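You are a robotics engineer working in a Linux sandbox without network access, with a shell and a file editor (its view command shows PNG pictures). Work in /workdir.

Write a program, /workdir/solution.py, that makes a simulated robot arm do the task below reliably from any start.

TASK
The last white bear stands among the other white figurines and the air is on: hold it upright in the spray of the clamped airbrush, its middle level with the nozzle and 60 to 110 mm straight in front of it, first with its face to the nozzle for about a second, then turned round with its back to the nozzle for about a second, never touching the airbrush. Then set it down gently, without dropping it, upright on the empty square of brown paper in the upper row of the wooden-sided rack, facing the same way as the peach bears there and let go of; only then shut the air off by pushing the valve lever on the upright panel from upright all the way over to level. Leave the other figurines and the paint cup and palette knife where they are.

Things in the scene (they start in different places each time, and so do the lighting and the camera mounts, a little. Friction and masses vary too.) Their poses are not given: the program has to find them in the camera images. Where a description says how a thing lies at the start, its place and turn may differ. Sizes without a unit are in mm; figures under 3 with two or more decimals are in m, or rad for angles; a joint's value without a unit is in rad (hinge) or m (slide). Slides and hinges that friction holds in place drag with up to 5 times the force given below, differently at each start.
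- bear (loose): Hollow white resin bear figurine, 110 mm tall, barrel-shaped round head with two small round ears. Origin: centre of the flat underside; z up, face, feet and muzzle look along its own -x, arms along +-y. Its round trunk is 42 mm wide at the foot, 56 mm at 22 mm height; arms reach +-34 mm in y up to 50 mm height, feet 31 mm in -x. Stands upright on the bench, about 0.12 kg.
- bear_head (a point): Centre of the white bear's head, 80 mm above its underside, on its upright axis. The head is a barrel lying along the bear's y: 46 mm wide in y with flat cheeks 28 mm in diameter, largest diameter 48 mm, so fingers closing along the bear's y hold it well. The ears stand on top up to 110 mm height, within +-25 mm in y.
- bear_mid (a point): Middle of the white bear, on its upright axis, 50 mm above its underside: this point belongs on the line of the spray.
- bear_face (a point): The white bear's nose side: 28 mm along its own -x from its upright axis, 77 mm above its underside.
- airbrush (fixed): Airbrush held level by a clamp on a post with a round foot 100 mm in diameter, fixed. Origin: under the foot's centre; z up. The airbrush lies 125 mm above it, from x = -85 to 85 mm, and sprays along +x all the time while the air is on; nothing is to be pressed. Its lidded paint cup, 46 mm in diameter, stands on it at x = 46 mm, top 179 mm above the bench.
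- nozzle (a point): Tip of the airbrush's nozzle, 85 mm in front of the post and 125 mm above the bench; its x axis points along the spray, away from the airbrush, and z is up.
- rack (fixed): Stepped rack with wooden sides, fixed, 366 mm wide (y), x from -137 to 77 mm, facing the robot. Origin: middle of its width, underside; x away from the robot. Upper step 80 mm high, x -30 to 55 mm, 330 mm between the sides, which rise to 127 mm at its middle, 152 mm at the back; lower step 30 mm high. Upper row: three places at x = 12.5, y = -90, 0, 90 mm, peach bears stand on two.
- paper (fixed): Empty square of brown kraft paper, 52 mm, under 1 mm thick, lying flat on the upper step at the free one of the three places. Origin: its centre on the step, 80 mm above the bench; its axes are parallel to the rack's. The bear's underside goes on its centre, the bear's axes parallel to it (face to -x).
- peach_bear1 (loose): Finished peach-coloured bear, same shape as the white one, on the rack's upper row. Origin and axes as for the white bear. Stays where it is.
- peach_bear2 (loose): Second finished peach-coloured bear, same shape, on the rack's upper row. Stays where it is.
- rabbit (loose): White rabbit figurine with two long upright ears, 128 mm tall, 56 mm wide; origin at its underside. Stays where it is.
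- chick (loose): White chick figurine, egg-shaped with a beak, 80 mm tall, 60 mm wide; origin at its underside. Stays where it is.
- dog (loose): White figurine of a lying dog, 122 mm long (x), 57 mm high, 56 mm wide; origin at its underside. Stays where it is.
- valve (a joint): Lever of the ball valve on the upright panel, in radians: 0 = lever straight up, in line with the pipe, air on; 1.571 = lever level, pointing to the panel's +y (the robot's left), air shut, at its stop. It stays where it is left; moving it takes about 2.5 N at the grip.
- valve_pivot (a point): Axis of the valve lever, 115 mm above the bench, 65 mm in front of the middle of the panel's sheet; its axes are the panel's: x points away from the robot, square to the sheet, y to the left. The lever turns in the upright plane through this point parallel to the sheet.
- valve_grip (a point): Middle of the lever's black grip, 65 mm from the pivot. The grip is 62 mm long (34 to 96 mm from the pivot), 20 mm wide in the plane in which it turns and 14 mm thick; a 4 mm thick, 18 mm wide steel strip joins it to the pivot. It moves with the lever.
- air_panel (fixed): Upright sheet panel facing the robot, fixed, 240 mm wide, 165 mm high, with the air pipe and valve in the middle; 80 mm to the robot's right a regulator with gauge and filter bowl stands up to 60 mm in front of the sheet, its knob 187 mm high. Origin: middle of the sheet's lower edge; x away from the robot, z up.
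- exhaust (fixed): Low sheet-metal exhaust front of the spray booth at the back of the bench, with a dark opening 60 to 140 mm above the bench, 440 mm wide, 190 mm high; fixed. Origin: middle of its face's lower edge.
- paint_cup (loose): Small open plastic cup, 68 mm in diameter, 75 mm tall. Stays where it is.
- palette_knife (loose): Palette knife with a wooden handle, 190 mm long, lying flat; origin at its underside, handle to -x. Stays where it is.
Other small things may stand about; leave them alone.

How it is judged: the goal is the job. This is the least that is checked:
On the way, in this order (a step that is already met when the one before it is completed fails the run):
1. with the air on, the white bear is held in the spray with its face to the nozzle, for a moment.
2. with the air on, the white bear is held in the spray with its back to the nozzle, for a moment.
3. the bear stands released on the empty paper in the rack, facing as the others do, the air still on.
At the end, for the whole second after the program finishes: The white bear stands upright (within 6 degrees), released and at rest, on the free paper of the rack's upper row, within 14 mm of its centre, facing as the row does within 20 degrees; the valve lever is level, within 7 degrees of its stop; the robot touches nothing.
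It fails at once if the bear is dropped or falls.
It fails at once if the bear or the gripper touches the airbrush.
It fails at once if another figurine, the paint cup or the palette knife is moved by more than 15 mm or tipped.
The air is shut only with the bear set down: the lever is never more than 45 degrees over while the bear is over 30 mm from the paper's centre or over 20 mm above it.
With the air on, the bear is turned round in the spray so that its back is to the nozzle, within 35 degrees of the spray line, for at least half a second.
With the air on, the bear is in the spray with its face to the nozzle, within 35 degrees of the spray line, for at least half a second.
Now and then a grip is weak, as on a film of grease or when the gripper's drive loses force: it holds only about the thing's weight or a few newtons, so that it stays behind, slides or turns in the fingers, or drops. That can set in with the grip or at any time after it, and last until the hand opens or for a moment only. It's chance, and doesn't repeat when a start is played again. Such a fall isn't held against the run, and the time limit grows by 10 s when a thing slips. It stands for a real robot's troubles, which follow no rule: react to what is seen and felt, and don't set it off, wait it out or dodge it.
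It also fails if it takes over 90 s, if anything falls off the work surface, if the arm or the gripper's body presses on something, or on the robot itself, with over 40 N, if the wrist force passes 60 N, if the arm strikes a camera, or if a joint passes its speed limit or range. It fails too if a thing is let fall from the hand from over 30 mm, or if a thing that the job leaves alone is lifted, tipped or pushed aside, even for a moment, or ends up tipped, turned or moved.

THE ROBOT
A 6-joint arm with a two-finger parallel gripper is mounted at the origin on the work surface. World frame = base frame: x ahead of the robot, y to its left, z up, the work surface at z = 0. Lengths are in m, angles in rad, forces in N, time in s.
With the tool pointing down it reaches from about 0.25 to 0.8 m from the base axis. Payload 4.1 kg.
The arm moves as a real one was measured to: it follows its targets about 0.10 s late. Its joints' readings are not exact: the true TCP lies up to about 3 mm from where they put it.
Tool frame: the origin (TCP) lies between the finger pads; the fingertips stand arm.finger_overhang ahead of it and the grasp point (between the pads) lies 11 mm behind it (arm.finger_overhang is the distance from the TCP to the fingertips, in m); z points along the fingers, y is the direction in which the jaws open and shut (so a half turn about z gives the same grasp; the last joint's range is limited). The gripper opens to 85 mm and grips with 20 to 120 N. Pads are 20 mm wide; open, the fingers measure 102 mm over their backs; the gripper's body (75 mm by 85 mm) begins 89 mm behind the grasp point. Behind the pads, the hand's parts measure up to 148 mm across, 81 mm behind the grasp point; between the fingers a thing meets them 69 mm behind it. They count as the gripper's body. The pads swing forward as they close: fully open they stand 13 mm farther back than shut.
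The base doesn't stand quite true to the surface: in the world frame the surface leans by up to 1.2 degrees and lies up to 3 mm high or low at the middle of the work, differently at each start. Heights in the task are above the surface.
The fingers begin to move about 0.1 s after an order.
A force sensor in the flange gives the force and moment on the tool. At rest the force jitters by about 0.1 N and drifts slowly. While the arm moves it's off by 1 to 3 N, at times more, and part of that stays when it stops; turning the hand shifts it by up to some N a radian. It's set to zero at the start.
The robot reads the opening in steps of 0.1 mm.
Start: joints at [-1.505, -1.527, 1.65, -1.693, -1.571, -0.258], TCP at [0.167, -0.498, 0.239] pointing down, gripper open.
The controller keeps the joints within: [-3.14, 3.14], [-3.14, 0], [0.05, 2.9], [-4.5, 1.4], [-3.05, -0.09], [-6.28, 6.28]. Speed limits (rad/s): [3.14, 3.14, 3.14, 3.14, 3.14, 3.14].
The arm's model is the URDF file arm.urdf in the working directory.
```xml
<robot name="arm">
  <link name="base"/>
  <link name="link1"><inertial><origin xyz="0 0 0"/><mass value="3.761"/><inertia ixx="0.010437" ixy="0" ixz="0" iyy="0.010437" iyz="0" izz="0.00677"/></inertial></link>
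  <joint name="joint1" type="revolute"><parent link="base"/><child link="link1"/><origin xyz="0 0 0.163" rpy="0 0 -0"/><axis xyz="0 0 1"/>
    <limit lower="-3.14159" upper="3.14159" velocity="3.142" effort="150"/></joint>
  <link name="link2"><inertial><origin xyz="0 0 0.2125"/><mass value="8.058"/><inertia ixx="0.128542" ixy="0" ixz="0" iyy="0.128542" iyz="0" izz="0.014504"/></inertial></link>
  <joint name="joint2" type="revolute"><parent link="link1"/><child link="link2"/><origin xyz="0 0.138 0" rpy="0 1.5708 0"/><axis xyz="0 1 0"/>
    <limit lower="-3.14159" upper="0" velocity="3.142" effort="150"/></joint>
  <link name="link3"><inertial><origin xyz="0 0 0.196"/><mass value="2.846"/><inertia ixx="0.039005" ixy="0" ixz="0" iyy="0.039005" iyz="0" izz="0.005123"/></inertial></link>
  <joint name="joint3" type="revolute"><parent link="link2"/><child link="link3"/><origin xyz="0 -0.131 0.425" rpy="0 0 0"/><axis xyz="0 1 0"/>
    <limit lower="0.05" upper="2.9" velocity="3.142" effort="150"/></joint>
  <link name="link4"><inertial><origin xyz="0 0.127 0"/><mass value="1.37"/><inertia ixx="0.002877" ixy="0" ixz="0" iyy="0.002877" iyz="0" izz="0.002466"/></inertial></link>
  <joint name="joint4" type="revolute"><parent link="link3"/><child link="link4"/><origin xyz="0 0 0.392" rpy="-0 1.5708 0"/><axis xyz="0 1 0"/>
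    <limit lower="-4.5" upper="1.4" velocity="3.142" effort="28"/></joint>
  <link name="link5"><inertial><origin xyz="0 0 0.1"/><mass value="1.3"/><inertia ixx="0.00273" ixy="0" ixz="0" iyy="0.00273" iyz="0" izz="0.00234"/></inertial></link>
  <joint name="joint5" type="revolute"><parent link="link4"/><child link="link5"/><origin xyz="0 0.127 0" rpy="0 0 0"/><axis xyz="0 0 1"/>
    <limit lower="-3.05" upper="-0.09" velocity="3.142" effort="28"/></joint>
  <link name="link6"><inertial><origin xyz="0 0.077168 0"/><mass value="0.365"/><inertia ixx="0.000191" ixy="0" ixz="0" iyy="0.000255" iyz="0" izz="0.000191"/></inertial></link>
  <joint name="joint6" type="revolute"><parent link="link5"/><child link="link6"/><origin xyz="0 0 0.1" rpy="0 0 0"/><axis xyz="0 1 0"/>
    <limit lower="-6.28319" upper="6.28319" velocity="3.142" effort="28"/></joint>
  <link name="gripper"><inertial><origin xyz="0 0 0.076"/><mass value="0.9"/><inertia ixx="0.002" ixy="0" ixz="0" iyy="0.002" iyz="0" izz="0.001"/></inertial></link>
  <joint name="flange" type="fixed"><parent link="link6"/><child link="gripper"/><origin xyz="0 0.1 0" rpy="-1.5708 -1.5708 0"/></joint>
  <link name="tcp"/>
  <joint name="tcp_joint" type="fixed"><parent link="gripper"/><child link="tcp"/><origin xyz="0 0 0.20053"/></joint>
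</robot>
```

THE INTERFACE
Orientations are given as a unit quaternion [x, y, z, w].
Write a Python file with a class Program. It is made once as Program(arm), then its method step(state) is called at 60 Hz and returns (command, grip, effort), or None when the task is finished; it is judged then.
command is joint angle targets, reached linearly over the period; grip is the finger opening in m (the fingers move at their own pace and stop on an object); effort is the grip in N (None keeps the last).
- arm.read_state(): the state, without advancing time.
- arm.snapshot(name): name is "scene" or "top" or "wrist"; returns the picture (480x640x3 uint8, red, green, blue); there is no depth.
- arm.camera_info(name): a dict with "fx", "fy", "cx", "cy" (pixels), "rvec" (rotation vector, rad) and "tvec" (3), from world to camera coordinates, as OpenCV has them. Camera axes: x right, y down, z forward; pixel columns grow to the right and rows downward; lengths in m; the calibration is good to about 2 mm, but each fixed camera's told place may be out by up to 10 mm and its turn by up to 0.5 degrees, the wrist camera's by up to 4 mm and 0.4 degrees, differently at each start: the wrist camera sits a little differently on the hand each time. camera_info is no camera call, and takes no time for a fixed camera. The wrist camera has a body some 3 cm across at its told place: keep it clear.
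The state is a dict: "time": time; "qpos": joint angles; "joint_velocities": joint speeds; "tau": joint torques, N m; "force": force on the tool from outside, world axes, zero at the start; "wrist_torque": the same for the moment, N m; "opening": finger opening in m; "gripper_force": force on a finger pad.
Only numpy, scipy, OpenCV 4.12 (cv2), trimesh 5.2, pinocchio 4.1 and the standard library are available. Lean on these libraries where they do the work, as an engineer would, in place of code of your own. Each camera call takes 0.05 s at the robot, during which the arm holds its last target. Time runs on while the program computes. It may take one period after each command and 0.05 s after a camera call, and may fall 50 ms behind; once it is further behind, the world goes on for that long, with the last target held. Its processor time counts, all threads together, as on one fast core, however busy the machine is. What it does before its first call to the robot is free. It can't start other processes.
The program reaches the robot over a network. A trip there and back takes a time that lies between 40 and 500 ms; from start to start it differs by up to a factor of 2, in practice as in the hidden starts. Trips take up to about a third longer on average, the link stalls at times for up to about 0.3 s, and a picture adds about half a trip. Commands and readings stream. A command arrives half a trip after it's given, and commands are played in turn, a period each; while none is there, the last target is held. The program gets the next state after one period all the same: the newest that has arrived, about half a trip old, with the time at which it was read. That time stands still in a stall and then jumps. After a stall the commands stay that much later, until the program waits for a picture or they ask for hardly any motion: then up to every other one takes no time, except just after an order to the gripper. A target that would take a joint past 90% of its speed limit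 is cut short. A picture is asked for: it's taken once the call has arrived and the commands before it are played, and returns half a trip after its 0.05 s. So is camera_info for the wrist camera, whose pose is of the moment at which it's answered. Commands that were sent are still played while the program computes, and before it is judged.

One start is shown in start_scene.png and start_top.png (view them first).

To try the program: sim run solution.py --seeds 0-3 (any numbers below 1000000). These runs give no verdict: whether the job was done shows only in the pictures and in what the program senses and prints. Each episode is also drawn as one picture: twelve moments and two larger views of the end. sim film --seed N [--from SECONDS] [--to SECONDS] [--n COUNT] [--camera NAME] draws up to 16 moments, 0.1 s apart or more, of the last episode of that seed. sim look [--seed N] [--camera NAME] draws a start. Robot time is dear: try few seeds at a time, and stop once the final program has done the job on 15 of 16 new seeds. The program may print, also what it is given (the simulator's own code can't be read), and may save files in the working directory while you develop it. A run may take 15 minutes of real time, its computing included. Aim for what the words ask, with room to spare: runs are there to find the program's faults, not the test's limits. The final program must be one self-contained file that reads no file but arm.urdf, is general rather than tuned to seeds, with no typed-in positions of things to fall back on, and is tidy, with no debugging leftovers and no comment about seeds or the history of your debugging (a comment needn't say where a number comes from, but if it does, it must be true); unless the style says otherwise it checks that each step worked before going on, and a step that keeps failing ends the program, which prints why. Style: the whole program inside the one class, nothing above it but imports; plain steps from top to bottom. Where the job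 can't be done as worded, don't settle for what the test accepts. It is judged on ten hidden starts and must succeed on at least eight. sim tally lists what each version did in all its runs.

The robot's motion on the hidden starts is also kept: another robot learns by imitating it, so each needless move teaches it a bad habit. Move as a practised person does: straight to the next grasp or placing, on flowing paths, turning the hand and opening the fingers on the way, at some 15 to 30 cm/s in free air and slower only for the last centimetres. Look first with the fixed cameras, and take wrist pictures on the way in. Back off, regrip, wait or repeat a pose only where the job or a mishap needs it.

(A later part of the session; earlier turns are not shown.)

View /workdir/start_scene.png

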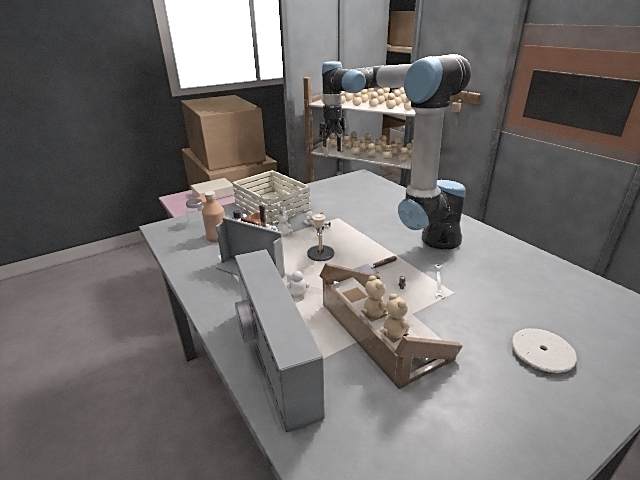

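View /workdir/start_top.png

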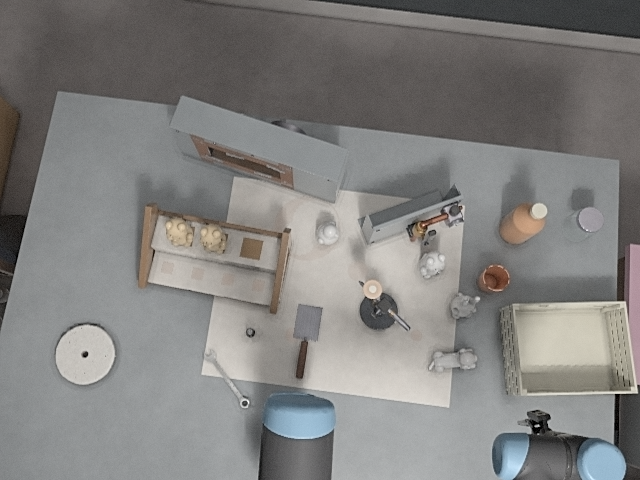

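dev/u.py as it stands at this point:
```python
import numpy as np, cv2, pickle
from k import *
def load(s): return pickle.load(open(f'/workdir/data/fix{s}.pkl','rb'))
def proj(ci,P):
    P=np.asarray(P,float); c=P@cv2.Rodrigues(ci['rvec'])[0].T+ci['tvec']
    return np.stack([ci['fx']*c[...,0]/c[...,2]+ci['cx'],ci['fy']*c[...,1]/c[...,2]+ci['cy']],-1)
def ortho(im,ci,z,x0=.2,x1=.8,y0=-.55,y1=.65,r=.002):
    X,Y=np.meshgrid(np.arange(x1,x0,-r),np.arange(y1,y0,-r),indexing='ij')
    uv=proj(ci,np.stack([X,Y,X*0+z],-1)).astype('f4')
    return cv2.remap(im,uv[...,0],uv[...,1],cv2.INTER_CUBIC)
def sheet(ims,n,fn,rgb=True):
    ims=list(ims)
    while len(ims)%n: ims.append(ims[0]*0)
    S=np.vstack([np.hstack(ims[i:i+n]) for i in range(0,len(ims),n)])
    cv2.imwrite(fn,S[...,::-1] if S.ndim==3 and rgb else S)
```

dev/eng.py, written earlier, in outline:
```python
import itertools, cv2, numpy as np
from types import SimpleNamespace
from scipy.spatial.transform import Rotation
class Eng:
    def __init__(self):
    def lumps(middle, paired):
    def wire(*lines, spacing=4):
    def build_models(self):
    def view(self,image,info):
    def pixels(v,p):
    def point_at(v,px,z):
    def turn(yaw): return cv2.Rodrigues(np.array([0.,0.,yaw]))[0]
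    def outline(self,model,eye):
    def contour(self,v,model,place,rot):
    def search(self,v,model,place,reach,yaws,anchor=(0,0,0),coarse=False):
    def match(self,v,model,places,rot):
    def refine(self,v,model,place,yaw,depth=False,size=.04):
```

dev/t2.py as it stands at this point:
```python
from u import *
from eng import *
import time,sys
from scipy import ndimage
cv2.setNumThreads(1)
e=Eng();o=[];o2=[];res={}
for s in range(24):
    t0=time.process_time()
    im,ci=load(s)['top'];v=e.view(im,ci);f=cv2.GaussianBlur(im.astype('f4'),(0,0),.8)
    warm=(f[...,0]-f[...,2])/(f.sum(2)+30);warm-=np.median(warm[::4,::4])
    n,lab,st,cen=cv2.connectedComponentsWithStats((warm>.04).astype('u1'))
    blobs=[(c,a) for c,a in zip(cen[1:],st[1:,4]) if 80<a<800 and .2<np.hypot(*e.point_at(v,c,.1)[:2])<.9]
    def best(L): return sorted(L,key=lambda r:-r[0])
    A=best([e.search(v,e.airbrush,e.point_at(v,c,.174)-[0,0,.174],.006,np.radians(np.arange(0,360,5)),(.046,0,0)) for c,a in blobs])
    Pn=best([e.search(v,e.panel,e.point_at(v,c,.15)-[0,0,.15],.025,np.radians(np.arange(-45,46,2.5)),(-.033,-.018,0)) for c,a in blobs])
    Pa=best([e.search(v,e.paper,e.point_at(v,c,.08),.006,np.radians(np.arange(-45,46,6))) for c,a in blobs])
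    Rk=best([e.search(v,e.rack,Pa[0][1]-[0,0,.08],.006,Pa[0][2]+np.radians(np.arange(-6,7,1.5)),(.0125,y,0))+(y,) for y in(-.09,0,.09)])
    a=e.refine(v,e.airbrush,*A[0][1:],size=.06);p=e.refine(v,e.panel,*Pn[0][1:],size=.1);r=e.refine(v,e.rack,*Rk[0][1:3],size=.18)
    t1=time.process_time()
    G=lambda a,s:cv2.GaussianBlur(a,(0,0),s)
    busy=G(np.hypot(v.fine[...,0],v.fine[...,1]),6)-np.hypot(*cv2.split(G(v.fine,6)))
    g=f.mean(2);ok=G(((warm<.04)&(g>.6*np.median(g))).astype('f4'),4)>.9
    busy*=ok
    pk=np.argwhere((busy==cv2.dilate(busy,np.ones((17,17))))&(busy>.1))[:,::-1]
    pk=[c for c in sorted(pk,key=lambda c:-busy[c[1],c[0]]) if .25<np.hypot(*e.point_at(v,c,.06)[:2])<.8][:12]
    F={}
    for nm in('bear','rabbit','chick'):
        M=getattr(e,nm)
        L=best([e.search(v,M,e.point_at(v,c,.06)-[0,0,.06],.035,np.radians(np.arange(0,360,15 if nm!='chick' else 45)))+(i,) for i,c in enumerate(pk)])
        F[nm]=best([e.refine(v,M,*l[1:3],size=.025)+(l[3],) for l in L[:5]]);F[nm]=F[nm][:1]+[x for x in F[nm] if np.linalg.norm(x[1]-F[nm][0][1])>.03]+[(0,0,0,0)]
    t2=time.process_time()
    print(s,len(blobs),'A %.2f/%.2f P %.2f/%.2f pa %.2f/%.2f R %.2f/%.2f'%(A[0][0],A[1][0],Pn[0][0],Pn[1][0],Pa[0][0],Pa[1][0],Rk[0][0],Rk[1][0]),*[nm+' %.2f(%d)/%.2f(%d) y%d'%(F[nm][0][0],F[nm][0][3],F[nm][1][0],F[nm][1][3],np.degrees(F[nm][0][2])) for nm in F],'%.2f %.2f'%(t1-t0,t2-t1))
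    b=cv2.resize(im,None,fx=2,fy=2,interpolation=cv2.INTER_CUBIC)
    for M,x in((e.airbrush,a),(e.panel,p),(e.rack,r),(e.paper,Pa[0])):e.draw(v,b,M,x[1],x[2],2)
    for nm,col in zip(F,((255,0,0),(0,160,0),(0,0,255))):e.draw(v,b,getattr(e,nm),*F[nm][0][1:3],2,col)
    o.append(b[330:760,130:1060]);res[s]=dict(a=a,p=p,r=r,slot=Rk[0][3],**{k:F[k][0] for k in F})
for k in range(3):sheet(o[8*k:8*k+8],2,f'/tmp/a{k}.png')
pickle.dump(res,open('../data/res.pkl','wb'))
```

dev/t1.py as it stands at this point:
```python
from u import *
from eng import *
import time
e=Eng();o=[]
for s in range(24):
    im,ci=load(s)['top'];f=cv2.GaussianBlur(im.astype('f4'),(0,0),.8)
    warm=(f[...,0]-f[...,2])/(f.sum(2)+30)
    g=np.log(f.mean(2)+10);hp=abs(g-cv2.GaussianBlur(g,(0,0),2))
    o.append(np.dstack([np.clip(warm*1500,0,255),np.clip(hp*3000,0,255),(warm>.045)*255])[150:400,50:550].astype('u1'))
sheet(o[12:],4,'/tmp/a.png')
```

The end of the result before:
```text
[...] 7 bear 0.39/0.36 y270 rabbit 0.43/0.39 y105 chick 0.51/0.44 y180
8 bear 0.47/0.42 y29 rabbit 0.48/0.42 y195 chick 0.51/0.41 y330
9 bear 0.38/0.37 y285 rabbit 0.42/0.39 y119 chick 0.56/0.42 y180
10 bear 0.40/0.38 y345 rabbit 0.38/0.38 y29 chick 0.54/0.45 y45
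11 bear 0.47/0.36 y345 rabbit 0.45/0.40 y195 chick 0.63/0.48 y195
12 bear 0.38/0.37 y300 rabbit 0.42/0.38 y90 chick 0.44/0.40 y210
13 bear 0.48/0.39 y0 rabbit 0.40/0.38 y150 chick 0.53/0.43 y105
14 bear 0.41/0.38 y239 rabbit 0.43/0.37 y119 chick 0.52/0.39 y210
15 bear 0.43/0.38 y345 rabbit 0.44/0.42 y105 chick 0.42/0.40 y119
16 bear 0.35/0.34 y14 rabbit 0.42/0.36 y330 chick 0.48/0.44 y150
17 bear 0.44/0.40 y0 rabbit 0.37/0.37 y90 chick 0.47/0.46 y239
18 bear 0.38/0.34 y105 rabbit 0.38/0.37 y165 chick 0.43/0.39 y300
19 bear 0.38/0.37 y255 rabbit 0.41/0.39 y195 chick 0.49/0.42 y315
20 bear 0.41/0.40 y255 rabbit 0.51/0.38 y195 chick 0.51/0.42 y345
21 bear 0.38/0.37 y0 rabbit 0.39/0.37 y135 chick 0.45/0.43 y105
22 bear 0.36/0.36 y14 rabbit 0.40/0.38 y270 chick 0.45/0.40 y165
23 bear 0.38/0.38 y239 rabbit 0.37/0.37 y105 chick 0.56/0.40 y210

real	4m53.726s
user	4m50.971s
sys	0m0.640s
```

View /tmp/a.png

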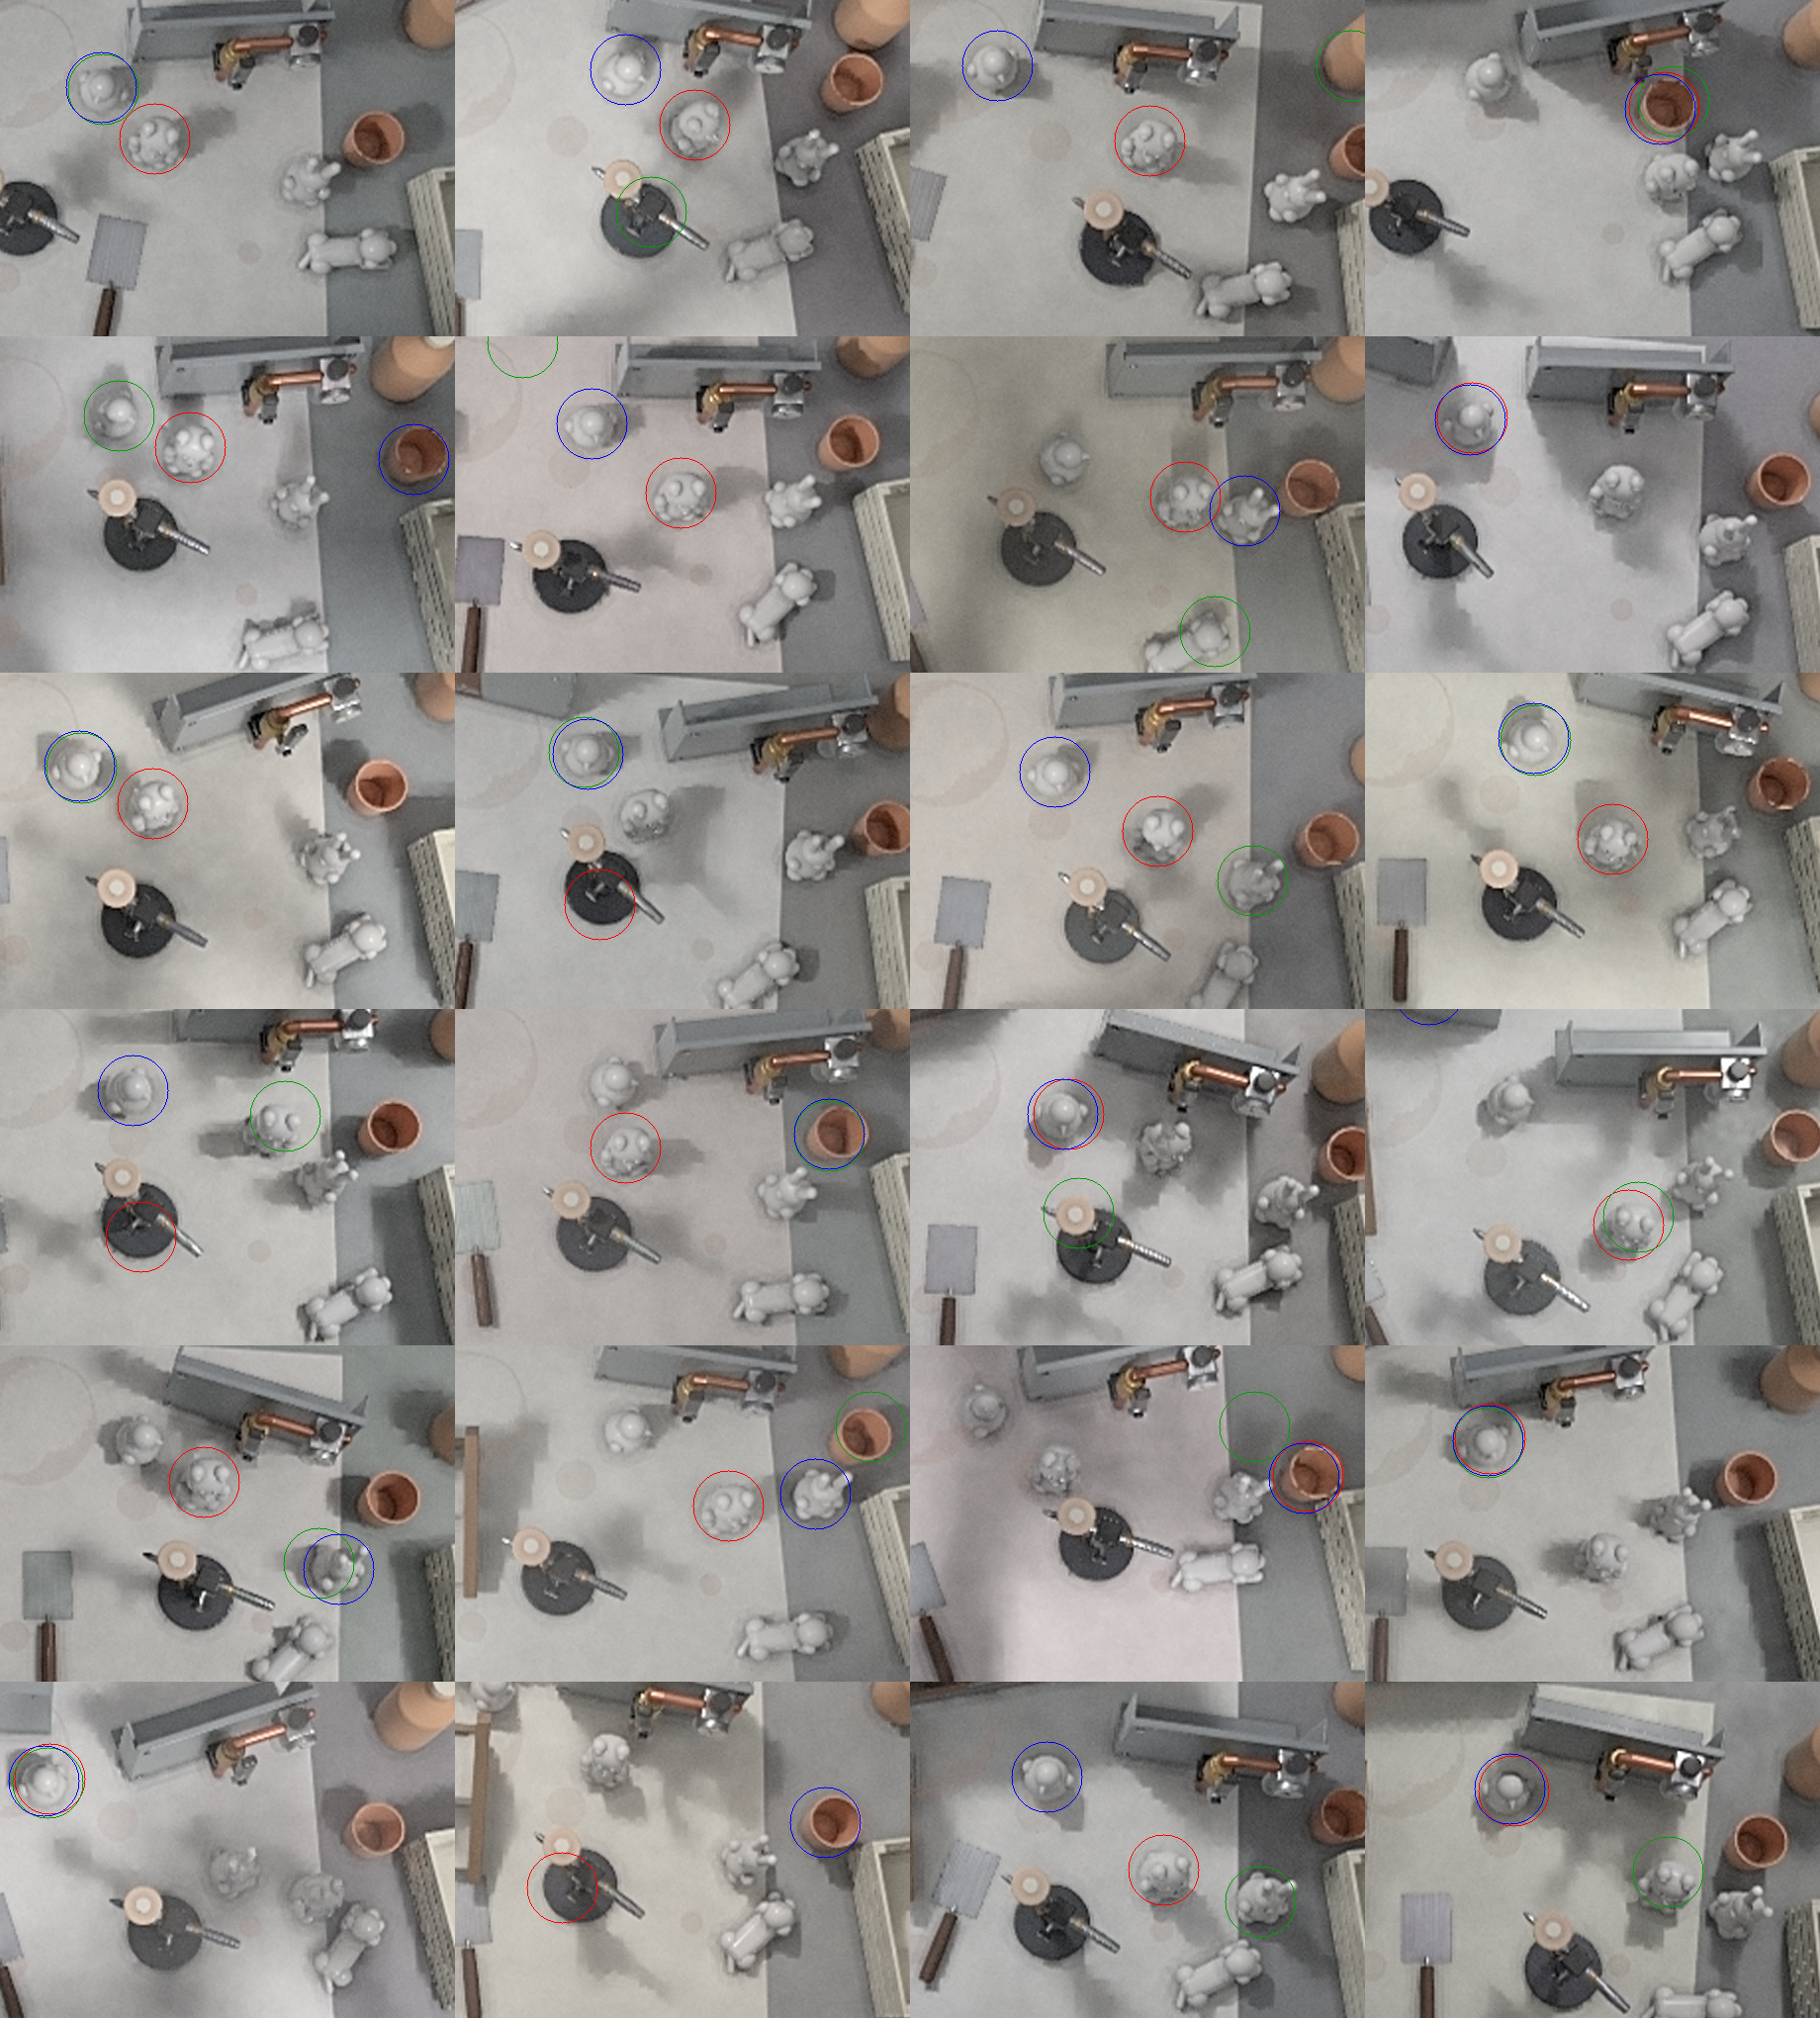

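```bash
cd /workdir/dev; cat > lab.py <<'E'
import numpy as np
L=np.array([[155,142,308,182,102,88],[695,125,808,160,625,68],[1150,143,1293,195,995,66],[1668,180,1735,155,1487,78],[190,448,295,503,115,415],[680,495,792,500,590,424],[1185,497,1245,512,1063,455],[1617,492,1725,538,1468,418],[153,805,328,858,78,765],[645,815,812,855,585,752],[1158,832,1252,882,1053,772],[1612,840,1712,832,1533,738],[277,1125,322,1180,130,1090],[626,1150,787,1195,613,1082],[1165,1148,1283,1200,1062,1112],[1630,1225,1700,1185,1510,1103],[205,1483,335,1568,138,1442],[728,1507,818,1495,627,1432],[1055,1470,1240,1498,985,1410],[1603,1558,1675,1515,1488,1442],[235,1870,317,1895,45,1782],[605,1762,745,1860,490,1690],[1163,1872,1263,1898,1047,1777],[1667,1878,1735,1912,1510,1790]],float).reshape(24,3,2)/.989
for s in range(24): L[s]=(L[s]-[460*(s%4),340*(s//4)])/2+[290,190]
E
cat > t4.py <<'E'
from u import *
from eng import *
from lab import L
import itertools
cv2.setNumThreads(1)
e=Eng();G=lambda a,s:cv2.GaussianBlur(a,(0,0),s) if s else a
D=[]
for s in range(24):
    im,ci=load(s)['top'];v=e.view(im,ci);row=[]
    for c in L[s]:
        P0=e.point_at(v,c,.055)-[0,0,.055];ms=[]
        for M in(e.bear,e.rabbit,e.chick):
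            ys=[]
            for yaw in np.radians(np.arange(0,360,15)):
                R=e.turn(yaw);eye=(v.eye-P0)@R;P,T=e.outline(M,eye)
                uv=e.pixels(v,P0+P@R.T);d=e.pixels(v,P0+(P+T*1e-3)@R.T)-uv;d=d[:,0]+1j*d[:,1];d/=abs(d)
                cc,r=M[:,:3],M[:,3:];rel=(P[:,None]-cc)/r;ray=(P-eye)[:,None]/r
                t=np.maximum(-(rel*ray).sum(2)/(ray*ray).sum(2),0);inner=(((rel+t[...,None]*ray)**2).sum(2)<.9).any(1)
                ys.append((uv,d,inner,P[:,2]))
            ms.append(ys)
        row.append(ms)
    D.append((im,row))
sh=np.array(list(itertools.product(np.arange(-4,4.1,1),repeat=2)))
def ev(name,mk,sc):
    S=np.zeros((24,3,3));Y=S.copy()
    for s,(im,row) in enumerate(D):
        F=mk(im)
        for i in range(3):
            for j in range(3):
                a=[sc(cv2.remap(F,(uv[None]+sh[:,None]).astype('f4'),None,cv2.INTER_LINEAR),d,inn,z).max() for uv,d,inn,z in row[i][j]]
                S[s,i,j]=max(a);Y[s,i,j]=np.argmax(a)*15
    m=S[:,0,0]-S[:,1:,0].max(1);ps=list(itertools.permutations(range(3)))
    tot=np.array([sum(S[:,p[j],j] for j in range(3)) for p in ps]);m2=tot[0]-tot[[k for k,p in enumerate(ps) if p[0]!=0]].max(0)
    print(name,'bear %.2f min %.2f'%(S[:,0,0].mean(),S[:,0,0].min()),'direct',(m>0).sum(),'%.2f'%(m.mean()/m.std()),'assign',(m2>0).sum(),'%.2f'%(m2.mean()/m2.std()),'yawok',(np.cos(np.radians(Y[:,0,0]))>.6).sum(),flush=True)
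def mk(s0,sn,c,s1):
    def f(im):
        g=G(im.astype('f4').mean(2),s0);gx,gy=(cv2.Scharr(g,-1,*d,scale=1/32) for d in((1,0),(0,1)));n=G(gx*gx+gy*gy,sn)+c
        return G(np.dstack([(gy*gy-gx*gx)/n,-2*gx*gy/n,gx/n**.5,gy/n**.5]),s1)
    return f
def sc(a,b,bo=0,pw=1):
    def f(F,d,inn,z):
        d2=d*d;u=F[...,0]*d2.real+F[...,1]*d2.imag;sg=(F[...,2]*d.imag-F[...,3]*d.real)
        return (a*u+sg*np.where(inn,b,bo)).sum(1)/len(d)**pw*150**(pw-1)
    return f
if __name__=='__main__':
  for p in[(.6,2,4,.6),(.4,1.5,2,.4),(.4,1,4,0),(0,1,8,.4),(.5,3,1,0)]:ev(p,mk(*p),sc(1,0))
  for q in[(1,1),(1,2),(0,1),(0,1,.5),(0,1,-.5),(1,-1),(1,2,.5),(1,2,0,.5)]:ev(q,mk(.4,1.5,2,.4),sc(*q))
E
time OMP_NUM_THREADS=1 python3 t4.py
```

```text
(0.6, 2, 4, 0.6) bear 0.50 min 0.33 direct 18 0.91 assign 22 1.55 yawok 24
(0.4, 1.5, 2, 0.4) bear 0.54 min 0.38 direct 20 1.08 assign 23 1.99 yawok 24
(0.4, 1, 4, 0) bear 0.48 min 0.34 direct 20 1.01 assign 23 1.83 yawok 24
(0, 1, 8, 0.4) bear 0.45 min 0.32 direct 22 1.14 assign 23 1.96 yawok 24
(0.5, 3, 1, 0) bear 0.73 min 0.45 direct 19 0.89 assign 21 1.47 yawok 23
(1, 1) bear 0.71 min 0.47 direct 19 1.02 assign 22 1.58 yawok 24
(1, 2) bear 0.90 min 0.62 direct 18 0.61 assign 21 0.95 yawok 20
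(0, 1) bear 0.24 min 0.17 direct 7 -0.25 assign 10 -0.27 yawok 10
(0, 1, 0.5) bear 0.31 min 0.15 direct 16 0.11 assign 16 0.43 yawok 17
(0, 1, -0.5) bear 0.27 min 0.23 direct 10 -0.30 assign 9 -0.27 yawok 6
(1, -1) bear 0.42 min 0.30 direct 9 -0.16 assign 21 1.28 yawok 15
(1, 2, 0.5) bear 1.00 min 0.56 direct 18 0.75 assign 19 1.26 yawok 22
(1, 2, 0, 0.5) bear 1.02 min 0.71 direct 18 0.61 assign 21 1.04 yawok 21

real	0m51.918s
user	0m43.627s
sys	0m3.921s
```

```bash
cd /workdir/dev; cat > t5.py <<'E'
from u import *
from eng import *
from lab import L
e=Eng();G=lambda a,s:cv2.GaussianBlur(a,(0,0),s) if s else a
res=pickle.load(open('../data/res.pkl','rb'))
def run(sb,c,sn,sw,show=False):
  out=[];o=[]
  for s in range(24):
    im,ci=load(s)['top'];v=e.view(im,ci);f=G(im.astype('f4'),.8)
    warm=(f[...,0]-f[...,2])/(f.sum(2)+30);warm-=np.median(warm[::4,::4])
    g=G(im.astype('f4').mean(2),sb);gx,gy=(cv2.Scharr(g,-1,*d,scale=1/32) for d in((1,0),(0,1)));n=G(gx*gx+gy*gy,sn)+c
    F=np.dstack([(gy*gy-gx*gx)/n,-2*gx*gy/n,(gx*gx+gy*gy)/n])
    bad=(abs(warm)>.04)|(g<.62*np.median(g))
    bad=bad.astype('u1')
    for M,k in((e.airbrush,'a'),(e.panel,'p'),(e.rack,'r')):
        _,p,y=res[s][k];cv2.fillConvexPoly(bad,cv2.convexHull(e.pixels(v,p+M[0]@e.turn(y).T).astype('i4')),1)
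    F*=(cv2.dilate(bad,np.ones((3,3)))==0)[...,None]
    B=G(F,sw);busy=B[...,2]-np.hypot(B[...,0],B[...,1])
    pk=np.argwhere((busy==cv2.dilate(busy,np.ones((21,21))))&(busy>.05))[:,::-1]
    pk=np.array([c for c in sorted(pk,key=lambda c:-busy[c[1],c[0]]) if .25<np.hypot(*e.point_at(v,c,.06)[:2])<.8][:20])
    d=np.linalg.norm(pk[None]-L[s][:,None],axis=2);out.append(np.r_[d.argmin(1),d.min(1)])
    b=(busy*400).clip(0,255).astype('u1');b=np.dstack([b]*3)
    for i,c_ in enumerate(pk[:8]):cv2.putText(b,str(i),tuple(map(int,c_)),0,.5,(255,0,0))
    o.append(b[100:420,150:640])
  out=np.array(out);print((sb,c,sn,sw),out.max(0).round(1),out.mean(0).round(1))
  if show:sheet(o[8:],4,'/tmp/a.png')
for p in[(.6,4,2,6),(.6,2,1.5,6),(.6,2,1,7),(.8,1,1,7),(1,1,1,7),(.8,2,1,8)]:run(*p)
run(.8,2,1,7,True)
E
OMP_NUM_THREADS=1 python3 t5.py
```

View /tmp/a.png

```text
(0.6, 4, 2, 6) [ 5.   6.   5.  11.1 10.9  7.1] [1.  3.3 0.9 6.6 5.6 4.4]
(0.6, 2, 1.5, 6) [ 3.   8.   5.  11.   9.4  7.2] [1.1 3.5 0.6 6.7 5.4 4.8]
(0.6, 2, 1, 7) [ 2.   6.   4.  11.  12.8  8. ] [0.8 3.  0.9 6.8 5.6 4.9]
(0.8, 1, 1, 7) [ 4.   9.   4.   9.6 14.8  9.1] [1.2 3.6 0.9 7.2 6.8 5.2]
(1, 1, 1, 7) [ 5.  10.   6.  10.3 26.3  9.9] [1.6 3.4 1.3 7.  8.3 5.7]
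(0.8, 2, 1, 8) [ 3.   5.   4.   9.7 28.  10.8] [1.1 2.6 1.1 6.1 7.2 4.5]
(0.8, 2, 1, 7) [ 3.   6.   5.   9.3 14.8  9.1] [1.2 3.  1.  6.7 6.6 4.9]
```

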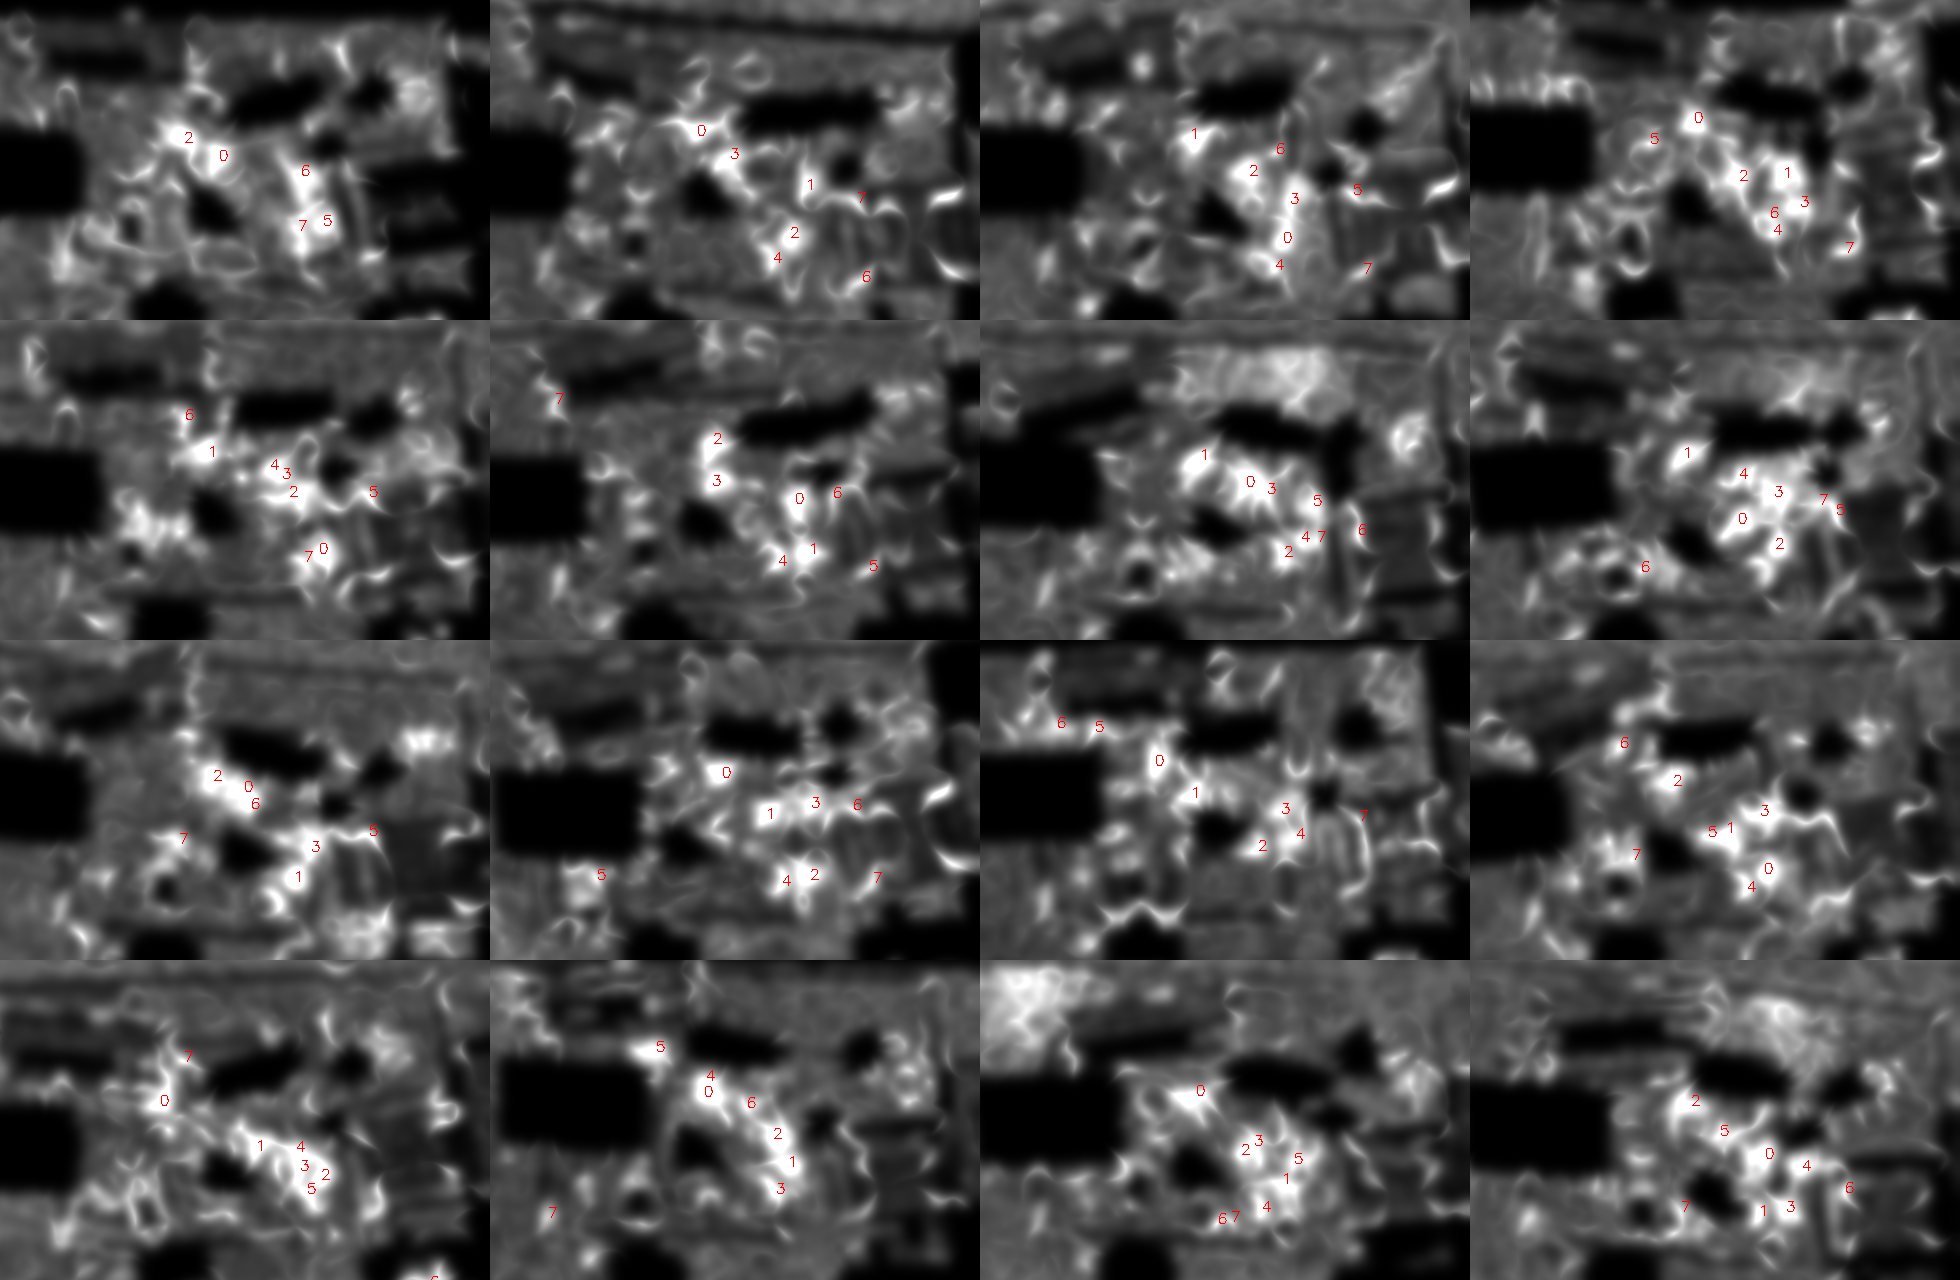

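```bash
cd /workdir/dev; python3 - <<'E'
s=open('t5.py').read()
s=s.replace("F=np.dstack([(gy*gy-gx*gx)/n,-2*gx*gy/n,(gx*gx+gy*gy)/n])","""lg=np.log(g+10)*100;xx,yy,xy=(cv2.Sobel(lg,-1,*d,scale=.25) for d in((2,0),(0,2),(1,1)));ev=abs(abs(xx+yy)/2-np.hypot((xx-yy)/2,xy))
    F=np.dstack([0*g,0*g,np.clip(ev-sn,0,c)/c])""").replace("busy>.05","busy>.01")
s=s[:s.index("for p in[(")]+"""
for p in[(.8,1,0,6),(.8,1,.5,6),(1,.5,.2,6),(1,1,.3,6),(1.3,.4,.1,6),(1.3,.4,.2,6),(1,.5,.3,7),(1,.3,.2,5)]:run(*p)
run(1,.5,.3,6,True)"""
open('t6.py','w').write(s)
E
OMP_NUM_THREADS=1 python3 t6.py
```

View /tmp/a.png

```text
(0.8, 1, 0, 6) [ 4.   2.   9.  11.3 17.   9. ] [1.3 0.6 4.1 6.5 6.4 5.4]
(0.8, 1, 0.5, 6) [ 6.   2.  11.  10.5 17.8 11. ] [1.8 0.4 5.8 6.8 7.9 6.9]
(1, 0.5, 0.2, 6) [ 3.   2.   8.  11.8 19.2  8.2] [1.7 0.4 4.  6.1 6.6 4.1]
(1, 1, 0.3, 6) [ 5.   2.   9.  11.  18.6 10.4] [2.1 0.1 5.4 6.7 7.7 5.8]
(1.3, 0.4, 0.1, 6) [ 5.   3.   6.   9.4 17.   9. ] [2.5 0.7 3.  4.7 6.1 3.7]
(1.3, 0.4, 0.2, 6) [ 5.   2.   6.   9.7 17.8  9. ] [2.6 0.5 3.3 5.4 6.6 3.9]
(1, 0.5, 0.3, 7) [ 3.   1.   8.  10.2 19.2  7.7] [1.5 0.2 4.  4.9 5.2 4.2]
(1, 0.3, 0.2, 5) [ 4.   3.   9.  12.7 20.   9. ] [2.  0.5 4.4 7.5 7.9 4.9]
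(1, 0.5, 0.3, 6) [ 3.   2.   9.  11.8 20.   8.2] [1.7 0.3 4.5 6.4 6.8 4.5]
```

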